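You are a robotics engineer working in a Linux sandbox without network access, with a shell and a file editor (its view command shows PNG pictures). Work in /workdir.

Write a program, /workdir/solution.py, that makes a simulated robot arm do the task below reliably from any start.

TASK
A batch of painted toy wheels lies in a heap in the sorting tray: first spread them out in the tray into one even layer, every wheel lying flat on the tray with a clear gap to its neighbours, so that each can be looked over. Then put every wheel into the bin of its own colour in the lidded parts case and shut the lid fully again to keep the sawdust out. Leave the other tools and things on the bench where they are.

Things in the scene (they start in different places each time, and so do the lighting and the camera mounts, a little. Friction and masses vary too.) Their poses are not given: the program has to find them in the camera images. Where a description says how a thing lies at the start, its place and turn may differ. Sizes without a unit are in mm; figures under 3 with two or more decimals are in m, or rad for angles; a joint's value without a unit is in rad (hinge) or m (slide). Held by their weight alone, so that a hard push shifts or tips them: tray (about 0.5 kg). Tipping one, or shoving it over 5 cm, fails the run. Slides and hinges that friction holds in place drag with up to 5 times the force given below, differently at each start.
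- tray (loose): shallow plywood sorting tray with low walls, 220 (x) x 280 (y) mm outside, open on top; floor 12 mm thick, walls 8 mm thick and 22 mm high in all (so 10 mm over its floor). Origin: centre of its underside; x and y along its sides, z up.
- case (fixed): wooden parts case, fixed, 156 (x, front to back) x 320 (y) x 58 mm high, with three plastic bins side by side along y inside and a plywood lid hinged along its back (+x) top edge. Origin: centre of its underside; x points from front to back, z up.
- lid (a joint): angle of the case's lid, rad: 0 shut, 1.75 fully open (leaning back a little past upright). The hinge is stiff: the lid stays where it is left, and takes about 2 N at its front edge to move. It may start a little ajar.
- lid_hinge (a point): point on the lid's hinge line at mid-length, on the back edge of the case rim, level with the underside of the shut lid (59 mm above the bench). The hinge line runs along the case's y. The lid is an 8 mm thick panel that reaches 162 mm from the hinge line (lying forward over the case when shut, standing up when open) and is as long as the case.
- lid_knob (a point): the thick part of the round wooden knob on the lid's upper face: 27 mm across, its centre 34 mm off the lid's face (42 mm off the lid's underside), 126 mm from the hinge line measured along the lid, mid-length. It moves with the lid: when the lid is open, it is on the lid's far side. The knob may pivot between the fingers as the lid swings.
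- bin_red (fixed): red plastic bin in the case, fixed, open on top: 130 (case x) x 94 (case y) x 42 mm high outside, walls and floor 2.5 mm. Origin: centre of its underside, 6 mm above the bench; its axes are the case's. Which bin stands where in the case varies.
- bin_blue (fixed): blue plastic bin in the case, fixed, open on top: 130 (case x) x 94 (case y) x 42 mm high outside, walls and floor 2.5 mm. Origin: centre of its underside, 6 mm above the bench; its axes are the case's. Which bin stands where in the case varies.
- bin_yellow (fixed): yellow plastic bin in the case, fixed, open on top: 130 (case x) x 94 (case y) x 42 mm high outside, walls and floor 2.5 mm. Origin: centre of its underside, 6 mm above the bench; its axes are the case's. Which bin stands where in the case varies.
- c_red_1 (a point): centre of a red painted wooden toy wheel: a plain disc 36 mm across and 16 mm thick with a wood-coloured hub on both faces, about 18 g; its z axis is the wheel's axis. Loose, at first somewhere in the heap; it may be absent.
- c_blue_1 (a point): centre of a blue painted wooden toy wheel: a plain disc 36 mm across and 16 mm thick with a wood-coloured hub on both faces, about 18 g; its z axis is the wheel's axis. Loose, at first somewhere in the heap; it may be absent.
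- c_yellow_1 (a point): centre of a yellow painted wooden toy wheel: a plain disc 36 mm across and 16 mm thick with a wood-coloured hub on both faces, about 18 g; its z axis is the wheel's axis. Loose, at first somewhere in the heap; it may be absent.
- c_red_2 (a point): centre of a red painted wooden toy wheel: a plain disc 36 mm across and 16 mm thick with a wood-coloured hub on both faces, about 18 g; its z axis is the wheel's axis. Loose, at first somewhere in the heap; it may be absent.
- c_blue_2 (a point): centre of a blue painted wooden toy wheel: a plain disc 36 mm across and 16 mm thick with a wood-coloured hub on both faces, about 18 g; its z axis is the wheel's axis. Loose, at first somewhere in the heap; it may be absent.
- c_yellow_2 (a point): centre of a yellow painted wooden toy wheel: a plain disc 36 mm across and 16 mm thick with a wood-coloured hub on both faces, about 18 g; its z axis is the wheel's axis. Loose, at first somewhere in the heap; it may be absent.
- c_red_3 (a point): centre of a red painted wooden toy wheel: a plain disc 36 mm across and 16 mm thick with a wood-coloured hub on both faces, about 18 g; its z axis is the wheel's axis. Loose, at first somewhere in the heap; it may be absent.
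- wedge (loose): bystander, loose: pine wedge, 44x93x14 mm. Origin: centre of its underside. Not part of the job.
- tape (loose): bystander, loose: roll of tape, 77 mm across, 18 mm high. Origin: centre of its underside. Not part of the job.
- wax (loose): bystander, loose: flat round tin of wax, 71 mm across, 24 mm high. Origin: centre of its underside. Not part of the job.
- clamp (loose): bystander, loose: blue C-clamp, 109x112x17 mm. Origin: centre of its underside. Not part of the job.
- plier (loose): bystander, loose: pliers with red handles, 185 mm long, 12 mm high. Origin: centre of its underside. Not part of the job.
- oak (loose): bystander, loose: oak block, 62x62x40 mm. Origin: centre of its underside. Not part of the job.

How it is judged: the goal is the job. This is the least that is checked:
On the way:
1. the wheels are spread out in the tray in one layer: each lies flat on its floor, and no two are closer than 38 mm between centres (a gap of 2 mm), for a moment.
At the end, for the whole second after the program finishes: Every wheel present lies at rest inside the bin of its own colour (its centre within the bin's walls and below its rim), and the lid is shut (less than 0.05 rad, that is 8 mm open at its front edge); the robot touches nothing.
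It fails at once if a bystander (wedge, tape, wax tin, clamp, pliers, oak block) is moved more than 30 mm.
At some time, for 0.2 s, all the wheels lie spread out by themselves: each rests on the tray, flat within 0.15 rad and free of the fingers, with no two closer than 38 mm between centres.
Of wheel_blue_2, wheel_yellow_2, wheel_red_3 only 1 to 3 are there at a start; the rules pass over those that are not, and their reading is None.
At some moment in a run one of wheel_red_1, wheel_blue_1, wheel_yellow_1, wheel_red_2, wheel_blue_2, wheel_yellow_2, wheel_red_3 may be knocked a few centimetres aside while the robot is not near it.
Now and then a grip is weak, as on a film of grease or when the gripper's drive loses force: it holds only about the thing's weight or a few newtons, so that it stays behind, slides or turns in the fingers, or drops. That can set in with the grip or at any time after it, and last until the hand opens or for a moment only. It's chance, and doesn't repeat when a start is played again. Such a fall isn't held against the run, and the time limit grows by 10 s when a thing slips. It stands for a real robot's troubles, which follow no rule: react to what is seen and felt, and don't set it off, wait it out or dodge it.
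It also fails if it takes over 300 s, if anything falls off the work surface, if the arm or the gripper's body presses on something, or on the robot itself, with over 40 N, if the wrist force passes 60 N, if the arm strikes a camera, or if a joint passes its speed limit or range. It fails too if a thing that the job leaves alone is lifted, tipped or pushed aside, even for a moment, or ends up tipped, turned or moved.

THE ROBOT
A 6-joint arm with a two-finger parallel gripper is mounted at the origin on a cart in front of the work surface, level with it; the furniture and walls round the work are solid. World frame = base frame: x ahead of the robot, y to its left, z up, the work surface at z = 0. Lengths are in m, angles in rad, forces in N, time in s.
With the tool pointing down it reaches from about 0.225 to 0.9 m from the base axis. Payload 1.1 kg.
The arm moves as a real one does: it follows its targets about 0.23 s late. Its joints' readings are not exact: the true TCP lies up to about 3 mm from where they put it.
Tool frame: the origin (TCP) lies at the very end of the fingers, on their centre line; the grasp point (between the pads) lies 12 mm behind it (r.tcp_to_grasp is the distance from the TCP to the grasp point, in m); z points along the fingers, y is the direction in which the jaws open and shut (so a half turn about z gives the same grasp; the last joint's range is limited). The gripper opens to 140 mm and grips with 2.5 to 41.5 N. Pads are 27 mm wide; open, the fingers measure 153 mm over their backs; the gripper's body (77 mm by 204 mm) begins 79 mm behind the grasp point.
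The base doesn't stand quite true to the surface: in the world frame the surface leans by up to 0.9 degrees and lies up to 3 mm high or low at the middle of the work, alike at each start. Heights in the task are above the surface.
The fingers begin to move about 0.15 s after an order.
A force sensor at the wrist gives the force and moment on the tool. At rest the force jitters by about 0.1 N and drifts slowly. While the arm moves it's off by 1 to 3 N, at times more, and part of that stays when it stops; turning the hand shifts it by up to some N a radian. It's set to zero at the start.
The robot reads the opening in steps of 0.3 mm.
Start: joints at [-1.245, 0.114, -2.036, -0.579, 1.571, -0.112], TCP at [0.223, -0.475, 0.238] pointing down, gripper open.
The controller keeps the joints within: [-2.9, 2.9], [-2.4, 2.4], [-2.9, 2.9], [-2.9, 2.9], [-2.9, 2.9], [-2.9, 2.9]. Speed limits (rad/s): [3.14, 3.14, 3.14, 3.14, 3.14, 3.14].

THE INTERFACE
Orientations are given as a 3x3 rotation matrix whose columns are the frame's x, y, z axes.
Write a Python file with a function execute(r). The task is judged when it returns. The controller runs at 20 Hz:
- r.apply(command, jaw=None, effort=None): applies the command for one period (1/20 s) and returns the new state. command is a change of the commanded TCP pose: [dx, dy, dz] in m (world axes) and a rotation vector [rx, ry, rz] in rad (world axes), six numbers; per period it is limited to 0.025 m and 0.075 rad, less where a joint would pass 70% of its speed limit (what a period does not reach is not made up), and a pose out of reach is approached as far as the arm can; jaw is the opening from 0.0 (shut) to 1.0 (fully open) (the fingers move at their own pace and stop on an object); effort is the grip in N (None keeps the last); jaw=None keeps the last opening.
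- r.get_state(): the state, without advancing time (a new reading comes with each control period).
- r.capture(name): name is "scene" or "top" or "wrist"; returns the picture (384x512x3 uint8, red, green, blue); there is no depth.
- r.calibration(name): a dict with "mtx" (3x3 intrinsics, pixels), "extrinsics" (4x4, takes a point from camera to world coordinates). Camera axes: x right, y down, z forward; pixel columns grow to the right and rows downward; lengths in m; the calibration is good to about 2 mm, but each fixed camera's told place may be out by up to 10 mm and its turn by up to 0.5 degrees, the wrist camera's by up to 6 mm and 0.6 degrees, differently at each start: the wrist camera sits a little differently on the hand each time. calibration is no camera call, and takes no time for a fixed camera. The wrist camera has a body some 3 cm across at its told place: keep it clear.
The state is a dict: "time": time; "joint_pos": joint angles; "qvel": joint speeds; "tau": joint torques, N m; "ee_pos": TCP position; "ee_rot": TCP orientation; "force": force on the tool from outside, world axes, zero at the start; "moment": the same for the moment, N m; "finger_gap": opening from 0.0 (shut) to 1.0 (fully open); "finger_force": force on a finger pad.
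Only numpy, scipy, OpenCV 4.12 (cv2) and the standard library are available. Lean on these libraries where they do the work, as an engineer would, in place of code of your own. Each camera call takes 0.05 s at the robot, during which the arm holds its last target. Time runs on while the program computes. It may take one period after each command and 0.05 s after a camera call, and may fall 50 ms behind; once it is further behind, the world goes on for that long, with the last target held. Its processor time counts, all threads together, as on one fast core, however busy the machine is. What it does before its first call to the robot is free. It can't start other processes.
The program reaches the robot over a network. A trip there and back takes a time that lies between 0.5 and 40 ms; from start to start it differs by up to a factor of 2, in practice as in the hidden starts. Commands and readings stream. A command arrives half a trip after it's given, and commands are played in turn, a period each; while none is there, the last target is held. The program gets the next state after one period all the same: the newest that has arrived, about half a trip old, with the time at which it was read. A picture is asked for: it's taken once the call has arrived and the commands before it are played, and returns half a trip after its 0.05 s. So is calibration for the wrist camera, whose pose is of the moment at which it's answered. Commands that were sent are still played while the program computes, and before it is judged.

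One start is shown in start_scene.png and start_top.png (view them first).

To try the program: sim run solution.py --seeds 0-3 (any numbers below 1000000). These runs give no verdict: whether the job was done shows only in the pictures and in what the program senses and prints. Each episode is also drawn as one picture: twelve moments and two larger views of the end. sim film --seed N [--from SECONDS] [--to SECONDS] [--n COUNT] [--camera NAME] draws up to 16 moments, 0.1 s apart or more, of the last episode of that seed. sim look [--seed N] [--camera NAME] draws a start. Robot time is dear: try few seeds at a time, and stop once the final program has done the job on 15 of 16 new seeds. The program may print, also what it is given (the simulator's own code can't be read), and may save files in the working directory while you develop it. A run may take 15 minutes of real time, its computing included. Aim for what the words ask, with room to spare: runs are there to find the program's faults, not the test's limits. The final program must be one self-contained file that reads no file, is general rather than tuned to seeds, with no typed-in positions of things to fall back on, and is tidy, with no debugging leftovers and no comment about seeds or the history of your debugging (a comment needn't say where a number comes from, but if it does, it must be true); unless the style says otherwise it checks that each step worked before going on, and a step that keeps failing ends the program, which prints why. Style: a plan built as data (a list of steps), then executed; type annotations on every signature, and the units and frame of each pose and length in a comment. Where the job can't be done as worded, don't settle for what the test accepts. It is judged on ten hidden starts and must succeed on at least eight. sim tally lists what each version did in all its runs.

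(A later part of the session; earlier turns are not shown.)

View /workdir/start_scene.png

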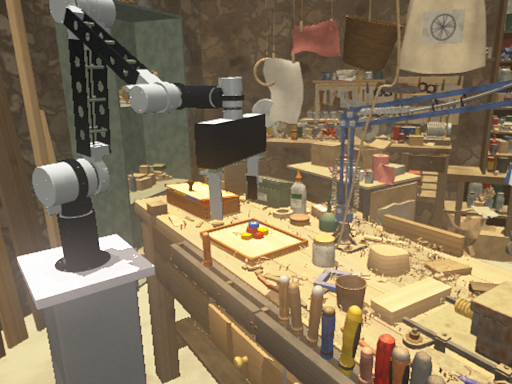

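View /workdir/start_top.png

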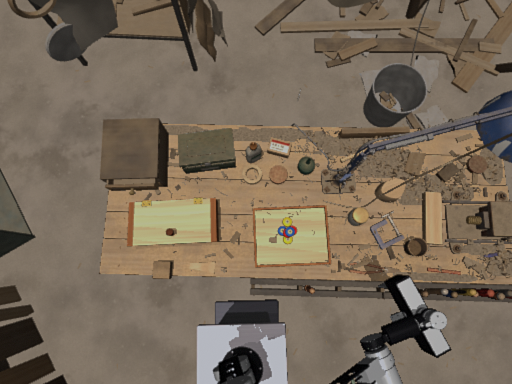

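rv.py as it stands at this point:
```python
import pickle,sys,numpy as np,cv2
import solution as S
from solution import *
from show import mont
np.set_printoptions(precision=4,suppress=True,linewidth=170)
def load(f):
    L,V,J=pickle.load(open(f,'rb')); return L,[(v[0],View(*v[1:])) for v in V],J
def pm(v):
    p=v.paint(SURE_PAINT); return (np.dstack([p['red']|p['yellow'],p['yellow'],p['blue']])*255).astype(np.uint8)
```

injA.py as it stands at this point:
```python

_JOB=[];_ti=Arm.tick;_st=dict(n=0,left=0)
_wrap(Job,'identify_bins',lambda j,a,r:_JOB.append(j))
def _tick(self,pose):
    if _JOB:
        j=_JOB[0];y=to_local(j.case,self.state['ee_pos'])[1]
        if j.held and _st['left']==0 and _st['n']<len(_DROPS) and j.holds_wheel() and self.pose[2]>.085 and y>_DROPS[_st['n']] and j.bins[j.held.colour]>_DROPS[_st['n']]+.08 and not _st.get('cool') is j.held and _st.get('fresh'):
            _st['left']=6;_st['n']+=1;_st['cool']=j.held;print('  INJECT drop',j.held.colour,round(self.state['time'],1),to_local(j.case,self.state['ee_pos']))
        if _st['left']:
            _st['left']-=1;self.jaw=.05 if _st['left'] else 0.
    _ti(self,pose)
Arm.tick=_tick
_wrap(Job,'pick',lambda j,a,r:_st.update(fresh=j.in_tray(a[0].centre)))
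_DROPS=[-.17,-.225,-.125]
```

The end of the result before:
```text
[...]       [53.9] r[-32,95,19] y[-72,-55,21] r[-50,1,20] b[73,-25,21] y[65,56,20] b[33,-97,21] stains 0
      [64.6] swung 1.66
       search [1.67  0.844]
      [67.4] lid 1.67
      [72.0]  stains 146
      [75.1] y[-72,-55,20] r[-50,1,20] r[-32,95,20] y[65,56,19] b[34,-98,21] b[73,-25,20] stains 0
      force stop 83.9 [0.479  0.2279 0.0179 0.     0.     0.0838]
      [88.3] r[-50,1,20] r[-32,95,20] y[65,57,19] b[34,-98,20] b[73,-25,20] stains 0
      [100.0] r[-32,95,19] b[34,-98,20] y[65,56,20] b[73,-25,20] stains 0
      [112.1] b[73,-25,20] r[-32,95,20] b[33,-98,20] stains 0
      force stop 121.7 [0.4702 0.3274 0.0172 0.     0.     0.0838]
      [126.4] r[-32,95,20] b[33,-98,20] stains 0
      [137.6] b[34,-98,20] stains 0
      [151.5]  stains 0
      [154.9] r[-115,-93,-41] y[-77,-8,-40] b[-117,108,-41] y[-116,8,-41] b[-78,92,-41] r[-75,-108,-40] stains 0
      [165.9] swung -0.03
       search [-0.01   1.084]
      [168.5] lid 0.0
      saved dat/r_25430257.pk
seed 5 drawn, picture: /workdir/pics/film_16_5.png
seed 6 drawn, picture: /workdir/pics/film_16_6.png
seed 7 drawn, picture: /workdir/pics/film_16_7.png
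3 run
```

```bash
cd /workdir; sed -i "s/'identify_bins'/'loose_at_case'/" injA.py
cat > injB.py <<'E'

_sw=Job.survey_tray;_n=[0]
def _edge(j):
    _sw(j)
    if _n[0]<2 and not len(j.stains) and all(map(j.lies_flat,j.wheels)) and not j.crowded():
        _n[0]+=1;a=j.arm
        w=min(j.wheels,key=lambda w:np.linalg.norm(w.centre-j.tray[:3,3]))
        yaw=(0,-.7)[_n[0]-1]; ax=np.array([-np.sin(yaw),np.cos(yaw)])
        p=np.r_[w.centre+.003*UP,ax*.72,yaw]
        j.travel(np.r_[w.centre+.08*UP,0,0,yaw],PICK_GAP);a.move(np.r_[w.centre+.03*UP,p[3:]]);a.trim();a.creep(p);a.set_jaw(0)
        a.move(p+[0,0,.06,0,0,0]);q=np.r_[w.centre+.0135*UP,-ax*.8,yaw];a.move(q+[0,0,.04,0,0,0]);a.creep(q);a.set_jaw(.05);a.move(q+[0,0,.07,0,0,0]);a.move(np.r_[w.centre+.1*UP,0,0,0])
        print('  INJECT edge',w.colour);_sw(j)
Job.survey_tray=_edge
PLAN[:]=PLAN[:5]
E
cat solution.py dbg.py injA.py > devA.py; cat solution.py dbg.py injB.py > devB.py; sim run devA.py --seeds 8,10 | grep -v -e "fit " -e ": done";  sim run devB.py --seeds 6 | grep -v -e "fit "
```

```text
seed 8: ran (149.38 s, 1.46 s of it while the program computed)
  peaks (forces smoothed over 0.04 s; joint_speed as a share of its limit): {'wrist_N': 18.7, 'joint_speed': 0.53}
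  printed:
      [12.5] y[-66,-54,19] r[9,-42,20] r[-31,-26,35] stains 390
      [22.9] y[-49,0,19] b[-28,-48,19] r[9,-42,20] r[-14,-13,19] y[-66,-32,19] r[32,95,19] stains 0
      [33.1] y[-49,0,20] b[-28,-48,20] r[32,95,19] r[-14,-13,19] y[-66,-32,18] r[56,-65,20] stains 0
      [43.8] y[-49,0,20] r[-14,-12,20] b[-28,-48,20] r[32,95,19] r[56,-65,20] y[74,15,20] stains 0
      [53.9] r[-14,-12,19] y[-57,63,19] b[-28,-47,20] r[32,95,19] r[56,-65,20] y[73,15,20] stains 0
      [64.2] y[-57,63,19] b[-28,-47,20] r[1,24,19] r[32,95,19] r[56,-65,20] y[73,15,20] stains 0
      [75.0] swung 1.66
       search [1.64  0.835]
      [77.8] lid 1.64
      [82.4]  stains 106
      [85.6] b[-28,-48,19] y[-57,63,19] r[32,95,19] r[1,24,19] y[73,15,19] r[56,-65,20] stains 0
      INJECT drop blue 91.2 [-0.1263 -0.118   0.0222]
     92.8 s  sort the wheels, try 1: a blue wheel slipped from the fingers
      [95.5] b[-61,-93,-34]1.52 stains 104
      force stop 98.6 [ 0.5063  0.1435  0.0485 -0.0076 -0.2999 -0.0253]
      [100.5] drag
    100.5 s  sort the wheels, try 2: there was no room to grip a blue wheel
      [103.3] b[-63,-91,-33]1.53 stains 106
      force stop 106.5 [ 0.5054  0.1447  0.0475 -0.0076 -0.2999 -0.0253]
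      [108.4] drag
    108.4 s  sort the wheels, try 3: there was no room to grip a blue wheel
      [111.2] b[-63,-91,-33]1.54 stains 106
      force stop 114.5 [ 0.5047  0.1456  0.0474 -0.0076 -0.2999 -0.0253]
      [116.4] drag
    116.4 s  sort the wheels, try 4: there was no room to grip a blue wheel
      [119.2] b[-64,-90,-32]1.52 stains 106
      force stop 122.5 [ 0.5039  0.1458  0.0483 -0.0076 -0.2999 -0.0253]
      [124.3] drag
    124.3 s  sort the wheels, try 5: there was no room to grip a blue wheel
      [127.1] b[-65,-90,-33]1.51 stains 106
      force stop 130.4 [ 0.5031  0.1458  0.0479 -0.0076 -0.2999 -0.0253]
      [132.2] drag
    132.2 s  sort the wheels, try 6: there was no room to grip a blue wheel
      [135.0] b[-66,-90,-33]1.51 stains 106
      force stop 138.3 [ 0.5023  0.1458  0.048  -0.0076 -0.2999 -0.0253]
      [140.2] drag
    140.2 s  sort the wheels, try 7: there was no room to grip a blue wheel
      [142.9] b[-66,-90,-32]1.53 stains 106
      force stop 146.2 [ 0.5017  0.146   0.0482 -0.0076 -0.2999 -0.0253]
      [148.1] drag
    148.1 s  sort the wheels, try 8: there was no room to grip a blue wheel
    stopped: could not sort the wheels
      saved dat/r_25632959.pk
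seed 10: stopped at 320.01 s: out of time (320.01 s, 3.7 s of it while the program computed)
  peaks (forces smoothed over 0.04 s; joint_speed as a share of its limit): {'wrist_N': 46.55, 'joint_speed': 0.67}
  printed:
      [13.6] b[-21,3,52] y[-10,-36,21] r[19,33,20] stains 417
      [23.8] r[-33,-5,21] y[-10,-36,21] r[19,33,19] b[-18,29,20] y[4,-1,20] b[65,-57,21] stains 184
      [25.6] y[4,-1,21] r[-33,-5,21] y[-10,-36,20] b[-18,29,21] r[19,33,20] b[65,-57,21] r[42,-5,27]1.5 stains 0
      [36.4] r[-53,100,19] y[5,-1,21] b[-18,29,20] r[-33,-5,20] y[-10,-36,20] r[19,33,20] b[65,-57,21] stains 0
      force stop 40.5 [ 0.4891 -0.2458  0.0132  0.      0.     -1.3378]
      [48.7] r[-52,100,20] r[-34,-4,21] b[-18,29,20] y[-33,-97,21] r[19,33,20] b[65,-57,21] y[4,-1,20] stains 0
      [59.1] y[-33,-97,21] r[-71,-34,21] b[-18,29,20] r[-52,100,20] y[5,-1,21] r[19,33,21] b[65,-57,21] stains 0
      [69.0] r[-52,100,20] y[-33,-97,21] y[4,-1,20] r[-71,-34,21] b[-57,31,21] r[19,33,20] b[65,-57,21] stains 0
     72.9 s  spread the wheels, try 1: a yellow wheel stayed behind
      [75.9] y[-33,-97,20] r[-71,-34,21] b[-57,31,20] y[4,0,20] r[19,33,21] r[-52,100,20] b[65,-57,21] stains 0
      [86.3] r[-72,-34,20] y[-33,-97,21] y[3,0,20] r[-52,100,20] r[40,88,20] b[-57,31,20] b[65,-57,21] stains 0
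      [97.4] swung 1.66
       search [1.68 0.75]
      [100.2] lid 1.68
      [104.8]  stains 0
      [108.5] y[-33,-97,21] r[-72,-34,20] y[3,0,21] b[-57,31,20] r[-52,100,20] r[40,88,20] b[65,-57,21] stains 0
      INJECT drop red 114.7 [-0.1242 -0.1582  0.0251]
    116.1 s  sort the wheels, try 1: a red wheel slipped from the fingers
      [118.6] r[-122,-99,-40] stains 0
      [130.3] b[-57,31,20] y[3,0,20] y[-33,-97,21] r[-53,100,19] b[65,-57,21] r[40,88,20] stains 0
      INJECT drop blue 135.9 [-0.1223 -0.2152  0.0245]
    137.0 s  sort the wheels, try 2: a blue wheel slipped from the fingers
      [139.6] r[-116,8,-40] b[-119,-201,-49] stains 0
      [151.7] y[-33,-97,21] y[3,0,19] r[-53,100,19] r[40,88,20] b[65,-57,20] stains 0
      INJECT drop yellow 157.9 [-0.1014 -0.1186  0.0228]
    159.5 s  sort the wheels, try 3: a yellow wheel slipped from the fingers
      [162.2] r[-116,8,-40] b[-117,-95,-40] stains 0
      [166.1] y[-33,-97,21] r[-52,100,20] b[65,-57,21] r[40,88,20] stains 0
      [179.3] r[-53,100,19] y[-33,-97,21] r[40,88,20] stains 0
      [192.8] y[-33,-97,21] r[-52,100,20] stains 0
      force stop 203.8 [ 0.4673  0.4444  0.0209  0.      0.     -0.0117]
      [209.1] r[-52,100,21] stains 0
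      force stop 218.1 [ 0.5352  0.328   0.0404 -0.0058 -0.5    -0.0117]
      [223.0]  stains 0
      [227.1] y[-118,108,-39] r[-77,-8,-40] b[-117,-96,-40] r[-116,8,-40] r[-38,-6,-40] b[-77,-108,-41] stains 0
      [230.2] b[-78,-108,-44] b[-118,-95,-44] y[-98,-61,-37]1.47 stains 0
      force stop 233.8 [ 0.4839  0.2759  0.0497  0.      0.     -0.0117]
      [235.6] drag
    235.6 s  sort the wheels, try 4: there was no room to grip a yellow wheel
      [238.2] r[-77,-8,-40] y[-118,108,-40] r[-38,-5,-40] b[-117,-95,-40] b[-77,-108,-41] r[-116,8,-40] stains 0
      [242.3]  stains 0
      [246.4] r[-77,-8,-40] b[-77,-108,-40] y[-118,108,-40] r[-38,-5,-40] b[-117,-96,-41] r[-116,8,-40] stains 0
      [249.6] b[-78,-107,-45] b[-118,-95,-45] y[-100,-59,-38]1.48 stains 0
      force stop 254.2 [0.4813 0.2771 0.0527 0.     0.     1.5583]
      [256.1] drag
    256.1 s  sort the wheels, try 5: there was no room to grip a yellow wheel
      [260.3] r[-77,-8,-40] r[-38,-5,-40] r[-116,8,-40] b[-77,-108,-40] y[-118,108,-39] b[-117,-96,-40] stains 0
      [264.5]  stains 0
      [268.5] r[-116,8,-40] y[-118,108,-39] r[-77,-8,-40] b[-117,-96,-41] r[-36,-4,-40]0.24 b[-77,-108,-41] stains 0
      [271.8] b[-78,-108,-44] b[-118,-95,-44] y[-100,-59,-37]1.49 stains 0
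      force stop 275.8 [ 0.4767  0.2772  0.0539 -0.0018 -0.15   -1.5817]
      [277.6] drag
    277.6 s  sort the wheels, try 6: there was no room to grip a yellow wheel
      [281.4] b[-77,-108,-40] b[-117,-96,-40] y[-118,108,-40] r[-116,8,-40] r[-77,-8,-41] r[-38,-5,-40] stains 0
      [285.5]  stains 0
      [289.6] b[-77,-108,-40] y[-117,108,-39] r[-77,-8,-40] r[-38,-6,-40] b[-117,-96,-40] r[-116,8,-40] stains 0
      [292.8] b[-78,-107,-45] b[-118,-95,-44] y[-100,-59,-38]1.48 stains 0
      force stop 297.5 [0.4813 0.2772 0.0525 0.     0.     1.5583]
      [299.4] drag
    299.4 s  sort the wheels, try 7: there was no room to grip a yellow wheel
      [303.6] b[-117,-96,-41] r[-77,-8,-40] r[-38,-6,-40] r[-116,8,-40] y[-117,108,-39] b[-77,-108,-40] stains 0
      [307.8]  stains 0
      [311.8] r[-116,8,-40] y[-118,108,-39] b[-117,-96,-41] r[-77,-8,-40] r[-36,-5,-40]0.22 b[-77,-108,-41] stains 0
      [315.1] b[-78,-107,-44] b[-118,-95,-44] y[-100,-59,-37]1.49 stains 0
      force stop 319.6 [0.4813 0.2768 0.053  0.     0.     1.5583]
      saved dat/r_25812137.pk
seed 8 drawn, picture: /workdir/pics/film_18_8.png
seed 10 drawn, picture: /workdir/pics/film_18_10.png
2 run
seed 6: ran (106.37 s, 1.31 s of it while the program computed)
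  peaks (forces smoothed over 0.04 s; joint_speed as a share of its limit): {'wrist_N': 2.06, 'joint_speed': 0.7}
  printed:
      0.0 s  find the tray and the case: done
      3.6 s  calibrate the wrist camera: done
      5.3 s  measure the tray: done
      8.6 s  measure the case: done
      [12.1] r[-27,-12,36] y[-47,-50,20] stains 389
      [22.5] y[-47,-50,20] r[-32,96,20] y[-16,-31,20] stains 436
      [24.4] r[-51,28,19] y[-47,-50,20] y[-15,-31,20] r[-32,96,20] b[-14,9,21] stains 0
      [34.9] y[-47,-50,20] y[-16,-31,20] b[-14,9,20] r[65,55,20] r[-32,96,20] stains 0
      [45.4] r[-32,96,20] b[-14,9,20] y[-15,-30,20] r[65,55,20] y[73,-33,21] stains 0
      [56.9] b[-71,23,21] y[-15,-30,20] r[-32,96,19] y[73,-33,21] r[65,55,20] stains 0
      INJECT edge yellow
      [69.5] b[-71,23,20] r[-32,96,20] r[66,57,21]0.23 y[73,-33,20] y[-12,-32,28]1.55 stains 0
      [80.7] b[-71,23,20] r[-32,96,20] y[-23,-94,20] y[73,-33,20] r[65,55,20] stains 0
      INJECT edge blue
      [93.8] y[-23,-93,20] r[-32,96,20] y[73,-33,21] r[65,55,19] b[-59,22,27]1.51 stains 0
      [104.9] r[-32,96,19] b[-63,-31,21] y[-23,-94,20] y[73,-33,20] r[65,55,20] stains 0
    104.9 s  spread the wheels: done
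      saved dat/r_25926908.pk
seed 6 drawn, picture: /workdir/pics/film_19_6.png
1 run
```

```bash
cd /workdir; cat > a.py <<'E'
from rv import *
L,V,J=load('dat/r_25812137.pk')
F=np.linalg.norm(L[:,10:13],axis=1);print([(round(t,1),round(f)) for t,f in zip(L[:,0],F) if f>24])
sp=np.linalg.norm(np.diff(L[:,1:4],axis=0),axis=1)*20;print([(round(t,1),round(s,2)) for t,s in zip(L[1:,0],sp) if s>.41])
for a,b in((39.3,41.5),(217.2,218.6)):
    for l in L[(L[:,0]>a)&(L[:,0]<b)][::2]: print(round(l[0],2),l[1:4]*1e3//.1/10,l[7:10]*1e3//.1/10,round(l[6],2),l[10:13].round(1),round(l[13]*1e3,1),round(l[14],1))
o=[v.rgb for t,v in V if 225<t<230.5]
L,V,J=load('dat/r_25632959.pk');o+=[v.rgb for t,v in V if 93<t<96]
mont(o,3,1.3)
E
python3 a.py
```

View /workdir/m.png

```text
[(np.float64(40.2), 29), (np.float64(40.3), 32), (np.float64(40.3), 34), (np.float64(40.4), 35), (np.float64(40.4), 35), (np.float64(40.5), 36), (np.float64(40.5), 36), (np.float64(40.6), 36), (np.float64(40.6), 37), (np.float64(40.8), 25), (np.float64(233.2), 30), (np.float64(253.5), 25), (np.float64(253.6), 40), (np.float64(253.6), 48), (np.float64(253.7), 40), (np.float64(275.1), 38), (np.float64(275.2), 49), (np.float64(275.2), 41), (np.float64(275.3), 26), (np.float64(296.8), 30), (np.float64(296.8), 41), (np.float64(296.9), 50), (np.float64(296.9), 42), (np.float64(297.0), 25), (np.float64(319.0), 38), (np.float64(319.1), 45), (np.float64(319.2), 37)]
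[]
39.32 [ 489.4 -246.4   30. ] [ 489.  -239.4   14.2] -1.34 [-0.2  0.1 -0. ] 47.1 0.0
39.42 [ 489.4 -246.4   27.1] [ 488.7 -239.5   14.3] -1.34 [ 0.1  0.6 -0.1] 47.1 0.0
39.52 [ 489.4 -246.4   24.2] [ 488.5 -241.5   16.4] -1.34 [-0.2 -0.2  0.2] 47.1 0.0
39.62 [ 489.4 -246.4   21.3] [ 489.3 -244.1   17.9] -1.34 [-0.4  0.1 -0.2] 47.1 0.0
39.72 [ 489.4 -246.4   18.4] [ 489.2 -245.2   17.1] -1.34 [-0.5 -0.3 -0.3] 47.1 0.0
39.82 [ 489.4 -246.4   15.5] [ 489.1 -245.7   14.6] -1.34 [0.2 0.2 0. ] 47.1 0.0
39.92 [ 489.4 -246.4   15.5] [ 489.  -246.    11.7] -1.34 [-0.1  0.2  0.1] 47.1 0.0
40.02 [ 489.  -245.9   13.2] [ 490.1 -246.6   10.9] -1.34 [-4.2  2.1 12.2] 47.1 6.0
40.12 [ 489.  -245.9   13.2] [ 491.1 -247.1   10.8] -1.34 [-5.3  2.6 16.4] 47.1 8.3
40.22 [ 489.  -245.9   13.2] [ 491.7 -247.5   10.6] -1.34 [-10.4   5.8  26.1] 47.1 13.1
40.32 [ 489.  -245.9   13.2] [ 491.9 -247.6   10.6] -1.34 [-13.1   7.6  30.2] 46.8 15.1
40.42 [ 489.  -245.9   13.2] [ 491.9 -247.6   10.6] -1.34 [-13.8   7.9  31.6] 46.8 15.9
40.52 [ 489.  -245.9   13.2] [ 491.9 -247.6   10.6] -1.34 [-14.    8.   32.1] 46.8 16.2
40.62 [ 489.  -245.9   13.2] [ 491.9 -247.6   10.6] -1.34 [-14.2   8.4  32.6] 46.8 16.4
40.72 [ 489.  -245.9   13.2] [ 493.3 -247.9   10.7] -1.34 [ 0.5  2.5 17. ] 38.2 8.3
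40.82 [ 489.  -245.9   13.2] [ 493.7 -248.2   10.7] -1.34 [-3.8  4.4 22.8] 35.5 29.6
40.92 [ 489.  -245.9   14.6] [ 493.7 -248.2   10.7] -1.34 [-3.7  4.4 22.7] 35.5 29.6
41.02 [ 489.  -245.9   24.2] [ 493.7 -248.2   10.7] -1.34 [-3.1  4.1 21.6] 35.5 29.3
41.12 [ 489.  -245.9   38.6] [ 492.5 -247.9   11. ] -1.34 [ 1.8 -1.1  2.1] 35.8 14.4
41.22 [ 489.  -245.9   53.1] [ 489.  -245.9   14.2] -1.34 [ 0.   0.1 -1.1] 35.8 14.0
41.32 [ 489.  -245.9   62.6] [ 488.6 -245.7   25.3] -1.34 [-0.2 -0.5 -0.5] 35.8 14.0
41.42 [ 489.  -245.9   64.1] [ 488.6 -245.7   38. ] -1.34 [-0.5  0.1  0.3] 35.8 14.0
217.22 [536.3 327.   37. ] [532.5 328.   44.1] -0.01 [ 0.1 -0.6 -0.3] 35.5 14.0
217.32 [537.8 327.   34.4] [534.2 328.   41.3] -0.01 [ 0.5 -0.8  0. ] 35.5 14.0
217.42 [539.2 327.   31.8] [536.6 328.2  40. ] -0.01 [-0.  -2.   5.9] 35.5 14.0
217.52 [535.1 328.   40.3] [539.6 328.4  39.4] -0.01 [ 1.4 -1.9  9.2] 35.5 14.0
217.62 [535.1 328.   40.3] [541.1 328.7  38.8] -0.01 [ 1.7 -0.7  7.8] 35.5 14.0
217.72 [535.1 328.   40.3] [540.1 328.5  39.6] -0.01 [ 0.9 -0.6  4.5] 35.5 14.0
217.82 [535.1 328.   40.3] [538.2 328.4  40.1] -0.01 [ 0.4 -0.5  3.9] 35.5 14.0
217.92 [535.1 328.   40.3] [536.7 328.5  40.2] -0.01 [ 0.1 -0.4  3.5] 35.5 14.0
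218.02 [535.1 328.   40.3] [535.9 328.6  40.2] -0.01 [ 0.1 -0.2  3.8] 35.5 14.0
218.12 [535.1 328.   40.3] [535.6 328.7  40.3] -0.01 [ 0.8 -0.2  3.8] 35.5 14.0
218.22 [535.1 328.   40.3] [535.5 328.7  40.3] -0.01 [ 1.1 -0.5  3.5] 35.5 14.0
218.32 [535.1 328.   40.3] [534.6 328.3  39.3] -0.01 [ 0.3 -0.5 -0.2] 41.6 0.0
218.42 [535.1 328.   40.3] [534.3 328.3  39.1] -0.01 [ 0.5 -0.3  0. ] 43.7 0.0
218.52 [535.1 328.   40.3] [534.2 328.3  39.1] -0.01 [ 0.6 -0.4  0.2] 44.0 0.0
```

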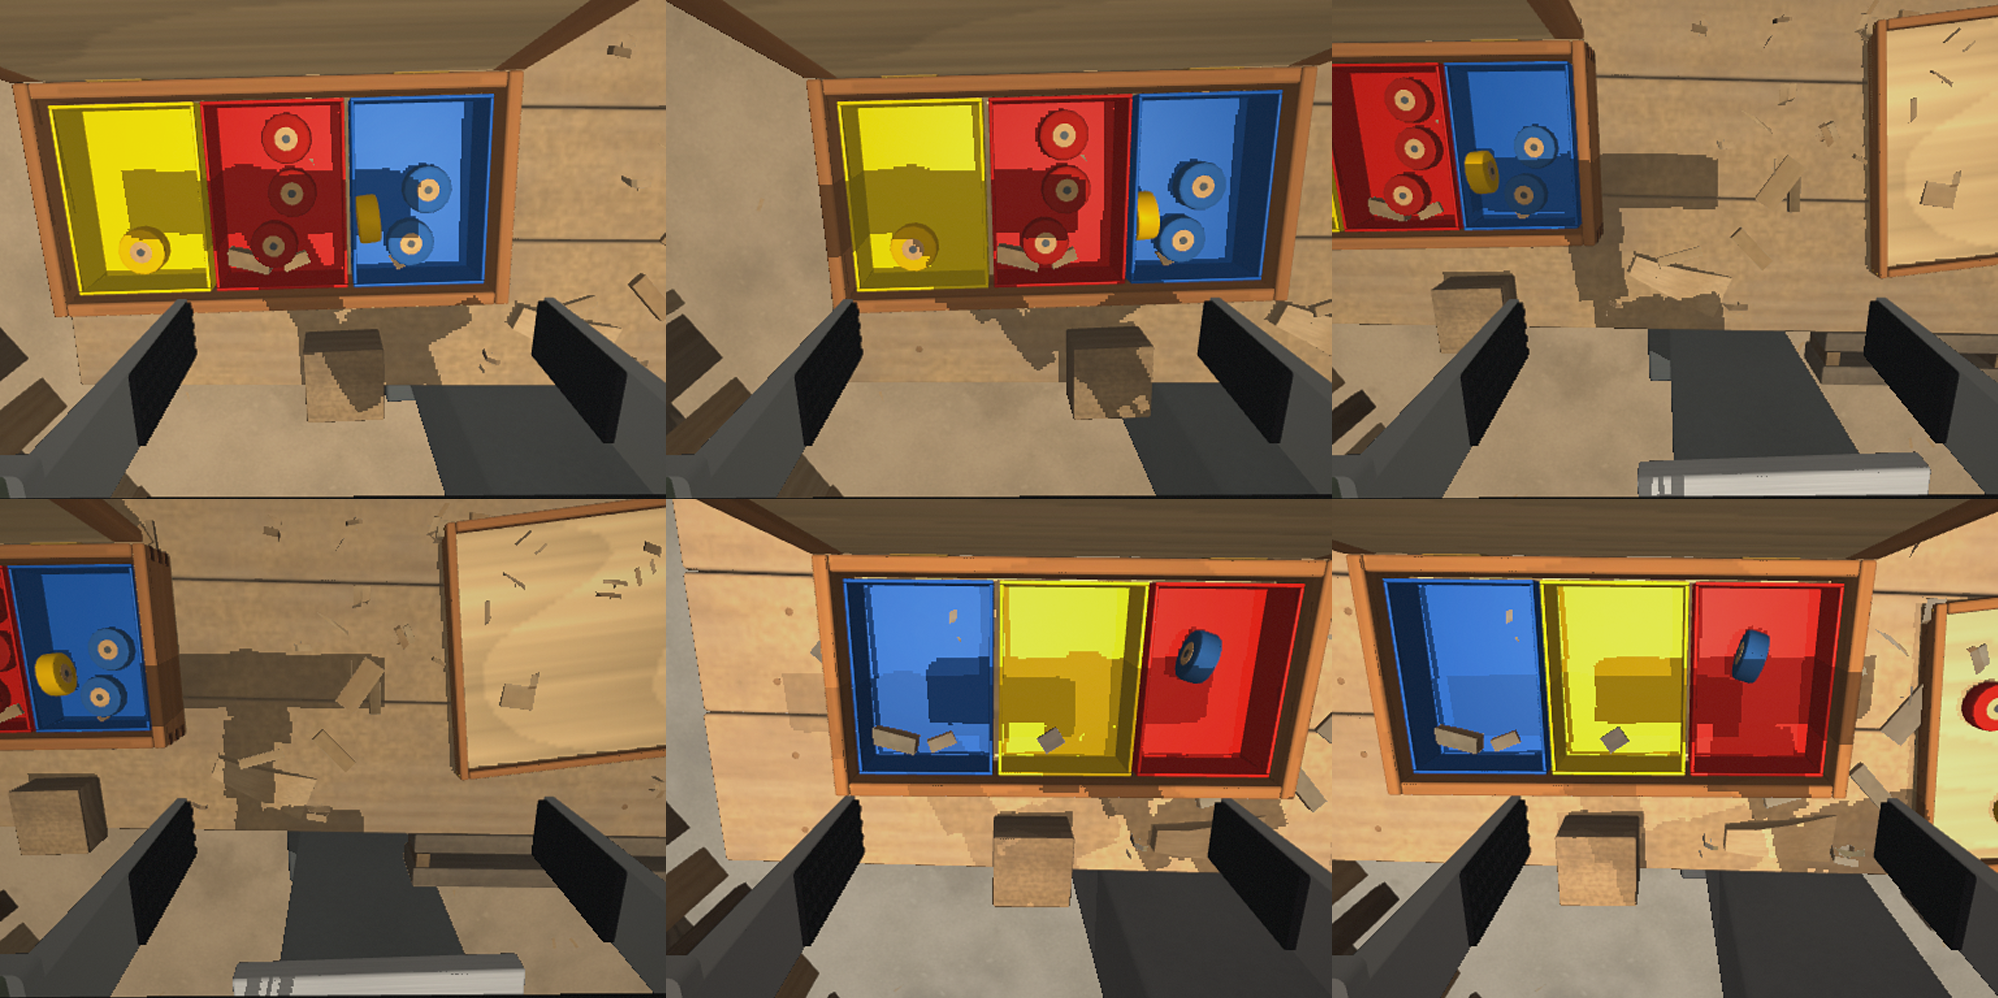

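```bash
cd /workdir; cat > a.py <<'E'
from rv import *
import glob
L,V,J=load('dat/r_25812137.pk')
for a,b in((36.3,39.5),(253.2,254.2)):
    for l in L[(L[:,0]>a)&(L[:,0]<b)]: print(round(l[0],2),l[1:4]*1e3//.1/10,l[7:10]*1e3//.1/10,round(l[6],2),l[10:13].round(1))
for f in sorted(glob.glob('dat/r_*')):
    L=pickle.load(open(f,'rb'))[0]
    still=np.array([i for i in range(6,len(L)) if np.allclose(L[i,1:7],L[i-5,1:7])]); e=np.linalg.norm(L[still,7:10]-L[still,1:4],axis=1)
    print(f,np.percentile(e,[50,95,100]).round(4),L[still[e>.006],0].round(1)[:12])
E
python3 a.py
```

```text
36.32 [ 462.6 -259.3  209.1] [ 461.9 -251.   191.3] 0.09 [ 0.1 -0.7  0.4]
36.37 [ 462.6 -259.3  209.1] [ 462.  -251.3  191.3] 0.09 [ 0.2 -0.7  0.2]
36.42 [ 462.6 -259.3  209.1] [ 462.  -251.5  191.4] 0.09 [ 0.4 -0.8  0.2]
36.67 [ 462.6 -259.3  209.1] [ 462.  -252.   191.3] 0.09 [ 0.  -0.5  0.2]
36.72 [ 462.7 -259.3  208.7] [ 462.  -252.   191.3] 0.09 [-0.1 -0.9  0.1]
36.77 [ 462.9 -259.2  207.5] [ 462.  -252.1  191.3] 0.08 [ 0.1 -0.8  0.4]
36.82 [ 463.2 -259.   205.7] [ 462.  -252.1  191.2] 0.06 [ 0.1 -0.7  0.2]
36.87 [ 463.7 -258.8  203.2] [ 462.  -252.1  191. ] 0.03 [ 0.2 -0.7  0.3]
36.92 [ 464.3 -258.5  200.1] [ 462.1 -252.2  190.6] 0.0 [-0.5 -0.5  0.1]
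36.97 [ 465.  -258.2  196.4] [ 462.7 -252.7  190.2] -0.03 [ 0.4 -0.6  0.5]
37.02 [ 465.7 -257.8  192.3] [ 463.1 -253.   188.9] -0.07 [ 0.3 -1.   0. ]
37.07 [ 466.6 -257.4  187.6] [ 463.3 -253.   186.9] -0.12 [-0.1 -0.9 -0.2]
37.12 [ 467.5 -257.   182.6] [ 463.7 -252.9  184.3] -0.17 [ 0.1 -1.2  0.4]
37.17 [ 468.5 -256.5  177.2] [ 464.3 -252.7  181.2] -0.22 [-0.1 -0.7  0.5]
37.22 [ 469.6 -256.   171.5] [ 464.9 -252.4  177.6] -0.28 [ 0.2 -0.4  0.2]
37.27 [ 470.7 -255.4  165.5] [ 465.7 -252.1  173.5] -0.34 [-0.7 -0.3 -0.2]
37.32 [ 471.8 -254.9  159.3] [ 466.6 -251.7  169. ] -0.4 [-0.3 -0.5  0.6]
37.37 [ 473.  -254.3  152.9] [ 467.5 -251.3  164.1] -0.46 [-0.1 -0.5  0.5]
37.42 [ 474.2 -253.7  146.4] [ 468.5 -250.8  158.8] -0.53 [-0.1 -0.5  0.3]
37.47 [ 475.4 -253.2  139.9] [ 469.5 -250.4  153.2] -0.59 [ 0.6 -1.   0.5]
37.52 [ 476.6 -252.6  133.3] [ 470.6 -249.9  147.3] -0.66 [ 0.3 -0.3  1.1]
37.57 [ 477.8 -252.   126.7] [ 471.7 -249.3  141.2] -0.72 [ 0.4 -0.9  0.8]
37.62 [ 479.  -251.4  120.2] [ 472.9 -248.8  135. ] -0.78 [ 0.7 -0.8 -0.4]
37.67 [ 480.2 -250.9  113.9] [ 474.1 -248.2  128.6] -0.85 [ 0.8 -1.1 -0.3]
37.72 [ 481.4 -250.3  107.6] [ 475.3 -247.6  122.1] -0.91 [ 0.2 -0.2  0.4]
37.77 [ 482.5 -249.8  101.7] [ 476.4 -247.   115.7] -0.97 [-0.1  0.3  0.1]
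37.82 [ 483.5 -249.3   95.9] [ 477.6 -246.5  109.2] -1.02 [-1.  -0.8  0.2]
37.87 [ 484.5 -248.8   90.5] [ 478.8 -245.9  102.9] -1.08 [-0.5 -0.5 -0.3]
37.92 [ 485.5 -248.3   85.5] [ 479.9 -245.3   96.6] -1.13 [ 0.1 -0.1 -0.3]
37.97 [ 486.3 -247.9   80.9] [ 481.  -244.7   90.5] -1.17 [-0.4 -0.1 -0.6]
38.02 [ 487.1 -247.6   76.7] [ 482.  -244.2   84.7] -1.21 [-0.3  0.2 -0.9]
38.07 [ 487.8 -247.2   73.1] [ 482.9 -243.6   79. ] -1.25 [-0.4  0.1 -0.3]
38.12 [ 488.3 -247.    69.9] [ 483.5 -242.9   73.5] -1.28 [-0.1 -0.7  0.5]
38.17 [ 488.8 -246.7   67.5] [ 484.  -242.2   68.3] -1.3 [-0.4 -0.8  0.6]
38.22 [ 489.1 -246.6   65.6] [ 484.5 -241.6   63.6] -1.32 [ 0.  -0.1 -0.3]
38.27 [ 489.4 -246.5   64.5] [ 485.2 -241.2   59.5] -1.33 [-0.1 -0.1 -0.4]
38.32 [ 489.4 -246.4   64.1] [ 485.8 -240.9   56. ] -1.34 [ 0.2 -0.2 -0.1]
38.37 [ 489.4 -246.4   62.7] [ 486.3 -240.6   53.1] -1.34 [ 0.3 -0.2  0.1]
38.42 [ 489.4 -246.4   59. ] [ 486.7 -240.3   50.7] -1.34 [ 0.  -0.1 -0.2]
38.47 [ 489.4 -246.4   53.8] [ 487.1 -240.2   48.8] -1.34 [-0.4  0.3  0.4]
38.52 [ 489.4 -246.4   47.8] [ 487.5 -240.2   47.1] -1.34 [-0.3  0.3  0.2]
38.57 [ 489.4 -246.4   41.8] [ 488.  -240.3   45.1] -1.34 [-0.1 -0.3  0.6]
38.62 [ 489.4 -246.4   36.6] [ 488.5 -240.3   42.2] -1.34 [ 0.2 -0.3  0.7]
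38.67 [ 489.4 -246.4   32.9] [ 488.9 -240.3   38.3] -1.34 [ 0.1 -0.  -0.1]
38.72 [ 489.4 -246.4   31.5] [ 489.1 -240.2   33.7] -1.34 [ 0.2 -0.3  0.1]
38.77 [ 489.4 -246.4   31.5] [ 489.2 -240.1   28.8] -1.34 [-0.1 -0.  -0.3]
38.82 [ 489.4 -246.4   31.5] [ 489.1 -239.9   24.2] -1.34 [-0.2  0.  -0.3]
38.87 [ 489.4 -246.4   31.5] [ 488.9 -239.7   20.5] -1.34 [-0.1 -0.2 -0. ]
38.92 [ 489.4 -246.4   31.5] [ 488.8 -239.5   17.9] -1.34 [-0.2  0.3 -0.3]
38.97 [ 489.4 -246.4   31.5] [ 488.8 -239.4   16.4] -1.34 [-0.5  0.4 -0.2]
39.02 [ 489.4 -246.4   31.5] [ 488.8 -239.4   15.5] -1.34 [-0.1  0.1  0. ]
39.07 [ 489.4 -246.4   31.5] [ 489.  -239.5   15.1] -1.34 [-0.1  0.   0.3]
39.12 [ 489.4 -246.4   31.5] [ 489.  -239.5   14.8] -1.34 [-0.3  0.1  0.1]
39.17 [ 489.4 -246.4   31.5] [ 489.1 -239.5   14.7] -1.34 [-0.5  0.   0.4]
39.22 [ 489.4 -246.4   31.5] [ 489.1 -239.5   14.5] -1.34 [-0.2  0.3  0.3]
39.27 [ 489.4 -246.4   31.5] [ 489.1 -239.5   14.4] -1.34 [-0.5  0.   0. ]
39.32 [ 489.4 -246.4   30. ] [ 489.  -239.4   14.2] -1.34 [-0.2  0.1 -0. ]
39.37 [ 489.4 -246.4   28.6] [ 489.  -239.4   14.1] -1.34 [-0.3  0.5  0.1]
39.42 [ 489.4 -246.4   27.1] [ 488.7 -239.5   14.3] -1.34 [ 0.1  0.6 -0.1]
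39.47 [ 489.4 -246.4   25.7] [ 488.3 -240.1   15.1] -1.34 [-0.3  0.2 -0.2]
253.22 [481.4 276.9  52.4] [481.5 277.2  56.5] 1.56 [ 1.  -0.7  0.4]
253.27 [481.4 276.9  51. ] [481.5 277.2  56. ] 1.56 [ 1.  -0.8  0.2]
253.32 [481.4 276.9  49.5] [481.4 277.2  55.2] 1.56 [ 1.  -0.2  0.4]
253.37 [481.4 276.9  48. ] [481.3 277.1  54. ] 1.56 [ 1.  -0.5  0.3]
253.42 [481.4 276.9  46.5] [481.2 277.1  52.7] 1.56 [ 1.  -0.6  0.3]
253.47 [481.4 276.9  45. ] [481.1 277.   51.3] 1.56 [ 1.  -0.3  0.2]
253.52 [481.4 276.9  43.6] [481.4 277.2  50.4] 1.56 [-10.6  -7.2  21.7]
253.57 [481.2 277.1  52.7] [481.5 277.2  50.2] 1.56 [-18.2 -11.   33.8]
253.62 [481.2 277.1  52.7] [481.5 277.3  50.1] 1.56 [-22.1 -13.3  40. ]
253.67 [481.2 277.1  52.7] [481.5 277.2  50.2] 1.56 [-18.7 -11.7  33.4]
253.72 [481.2 277.1  52.7] [481.4 277.2  50.4] 1.56 [-10.   -7.1  20.2]
253.77 [481.2 277.1  52.7] [481.2 277.1  50.6] 1.56 [-4.1 -3.7 11.4]
253.82 [481.2 277.1  52.7] [481.2 277.1  50.7] 1.56 [-1.4 -2.1  6.7]
253.87 [481.2 277.1  52.7] [481.1 277.1  50.8] 1.56 [ 0.4 -1.1  3.7]
253.92 [481.2 277.1  52.7] [481.1 277.   50.8] 1.56 [ 1.5 -0.9  2.4]
253.97 [481.2 277.1  52.7] [481.  277.   50.9] 1.56 [ 2.  -0.2  1.5]
254.02 [481.2 277.1  52.7] [480.9 276.9  50.9] 1.56 [ 1.7 -0.4  1.1]
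254.07 [481.2 277.1  52.7] [480.7 276.9  50.9] 1.56 [ 1.6 -0.3  1. ]
254.12 [481.2 277.1  52.7] [480.5 276.8  50.9] 1.56 [ 1.2 -0.9  0.7]
254.17 [481.2 277.1  52.7] [480.4 276.8  51. ] 1.56 [ 0.9 -0.9  0.3]
dat/r_24480366.pk [0.0012 0.0045 0.0078] [ 42.1  84.4  84.4  84.5 103.9 115.6 178.5]
dat/r_24730329.pk [0.0013 0.0042 0.0069] [21.5 62.2]
dat/r_24772546.pk [0.0013 0.0047 0.0078] [ 17.1  20.7  27.   30.7  51.2  60.9  82.3  89.1  93.4 125.6 130.4 161.1]
dat/r_24784985.pk [0.0013 0.0046 0.0071] [ 17.2  26.9  78.4  78.5  78.5 106.1 110.5 135.4 167.6]
dat/r_25172394.pk [0.0012 0.0047 0.0081] [ 20.7  30.5  40.5  62.1  98.5 105.2 109.7 122.1 143.2 147.9 159.8 203. ]
dat/r_25184938.pk [0.0012 0.0044 0.0071] [ 20.6  40.2 129.4 134.  182.4 194.1]
dat/r_25187583.pk [0.0013 0.0042 0.0069] [21.6]
dat/r_25207828.pk [0.0013 0.0045 0.007 ] [ 28.7  38.5  45.3  65.3 142.9 147.6 155.6 168.7 185.6]
dat/r_25420685.pk [0.0013 0.0048 0.0073] [  2.    7.   29.2  39.7  82.3  94.7 119.3 131.6 144. ]
dat/r_25430257.pk [0.0013 0.0048 0.0073] [  7.1  20.7  31.   73.5  86.7  98.3 110.5 135.9 166.8]
dat/r_25469015.pk [0.0012 0.0046 0.0077] [  1.9   7.   20.9  42.6  54.5  64.7  85.4 106.7 118.7 143.8 156.4 168.5]
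dat/r_25632959.pk [0.0013 0.0047 0.0067] [  7.2  21.2  31.4  42.   52.2  83.9 101.5 109.4 117.4 125.4 133.2 141.2]
dat/r_25812137.pk [0.0014 0.0051 0.0257] [22.  34.6 34.6 34.7 34.7 34.8 34.8 34.9 34.9 35.  35.  35.1]
dat/r_25926908.pk [0.0012 0.0146 0.0168] [ 2.   7.  29.1 33.1 39.6 43.6 55.2 67.8 88.8 88.8 88.9 88.9]
```

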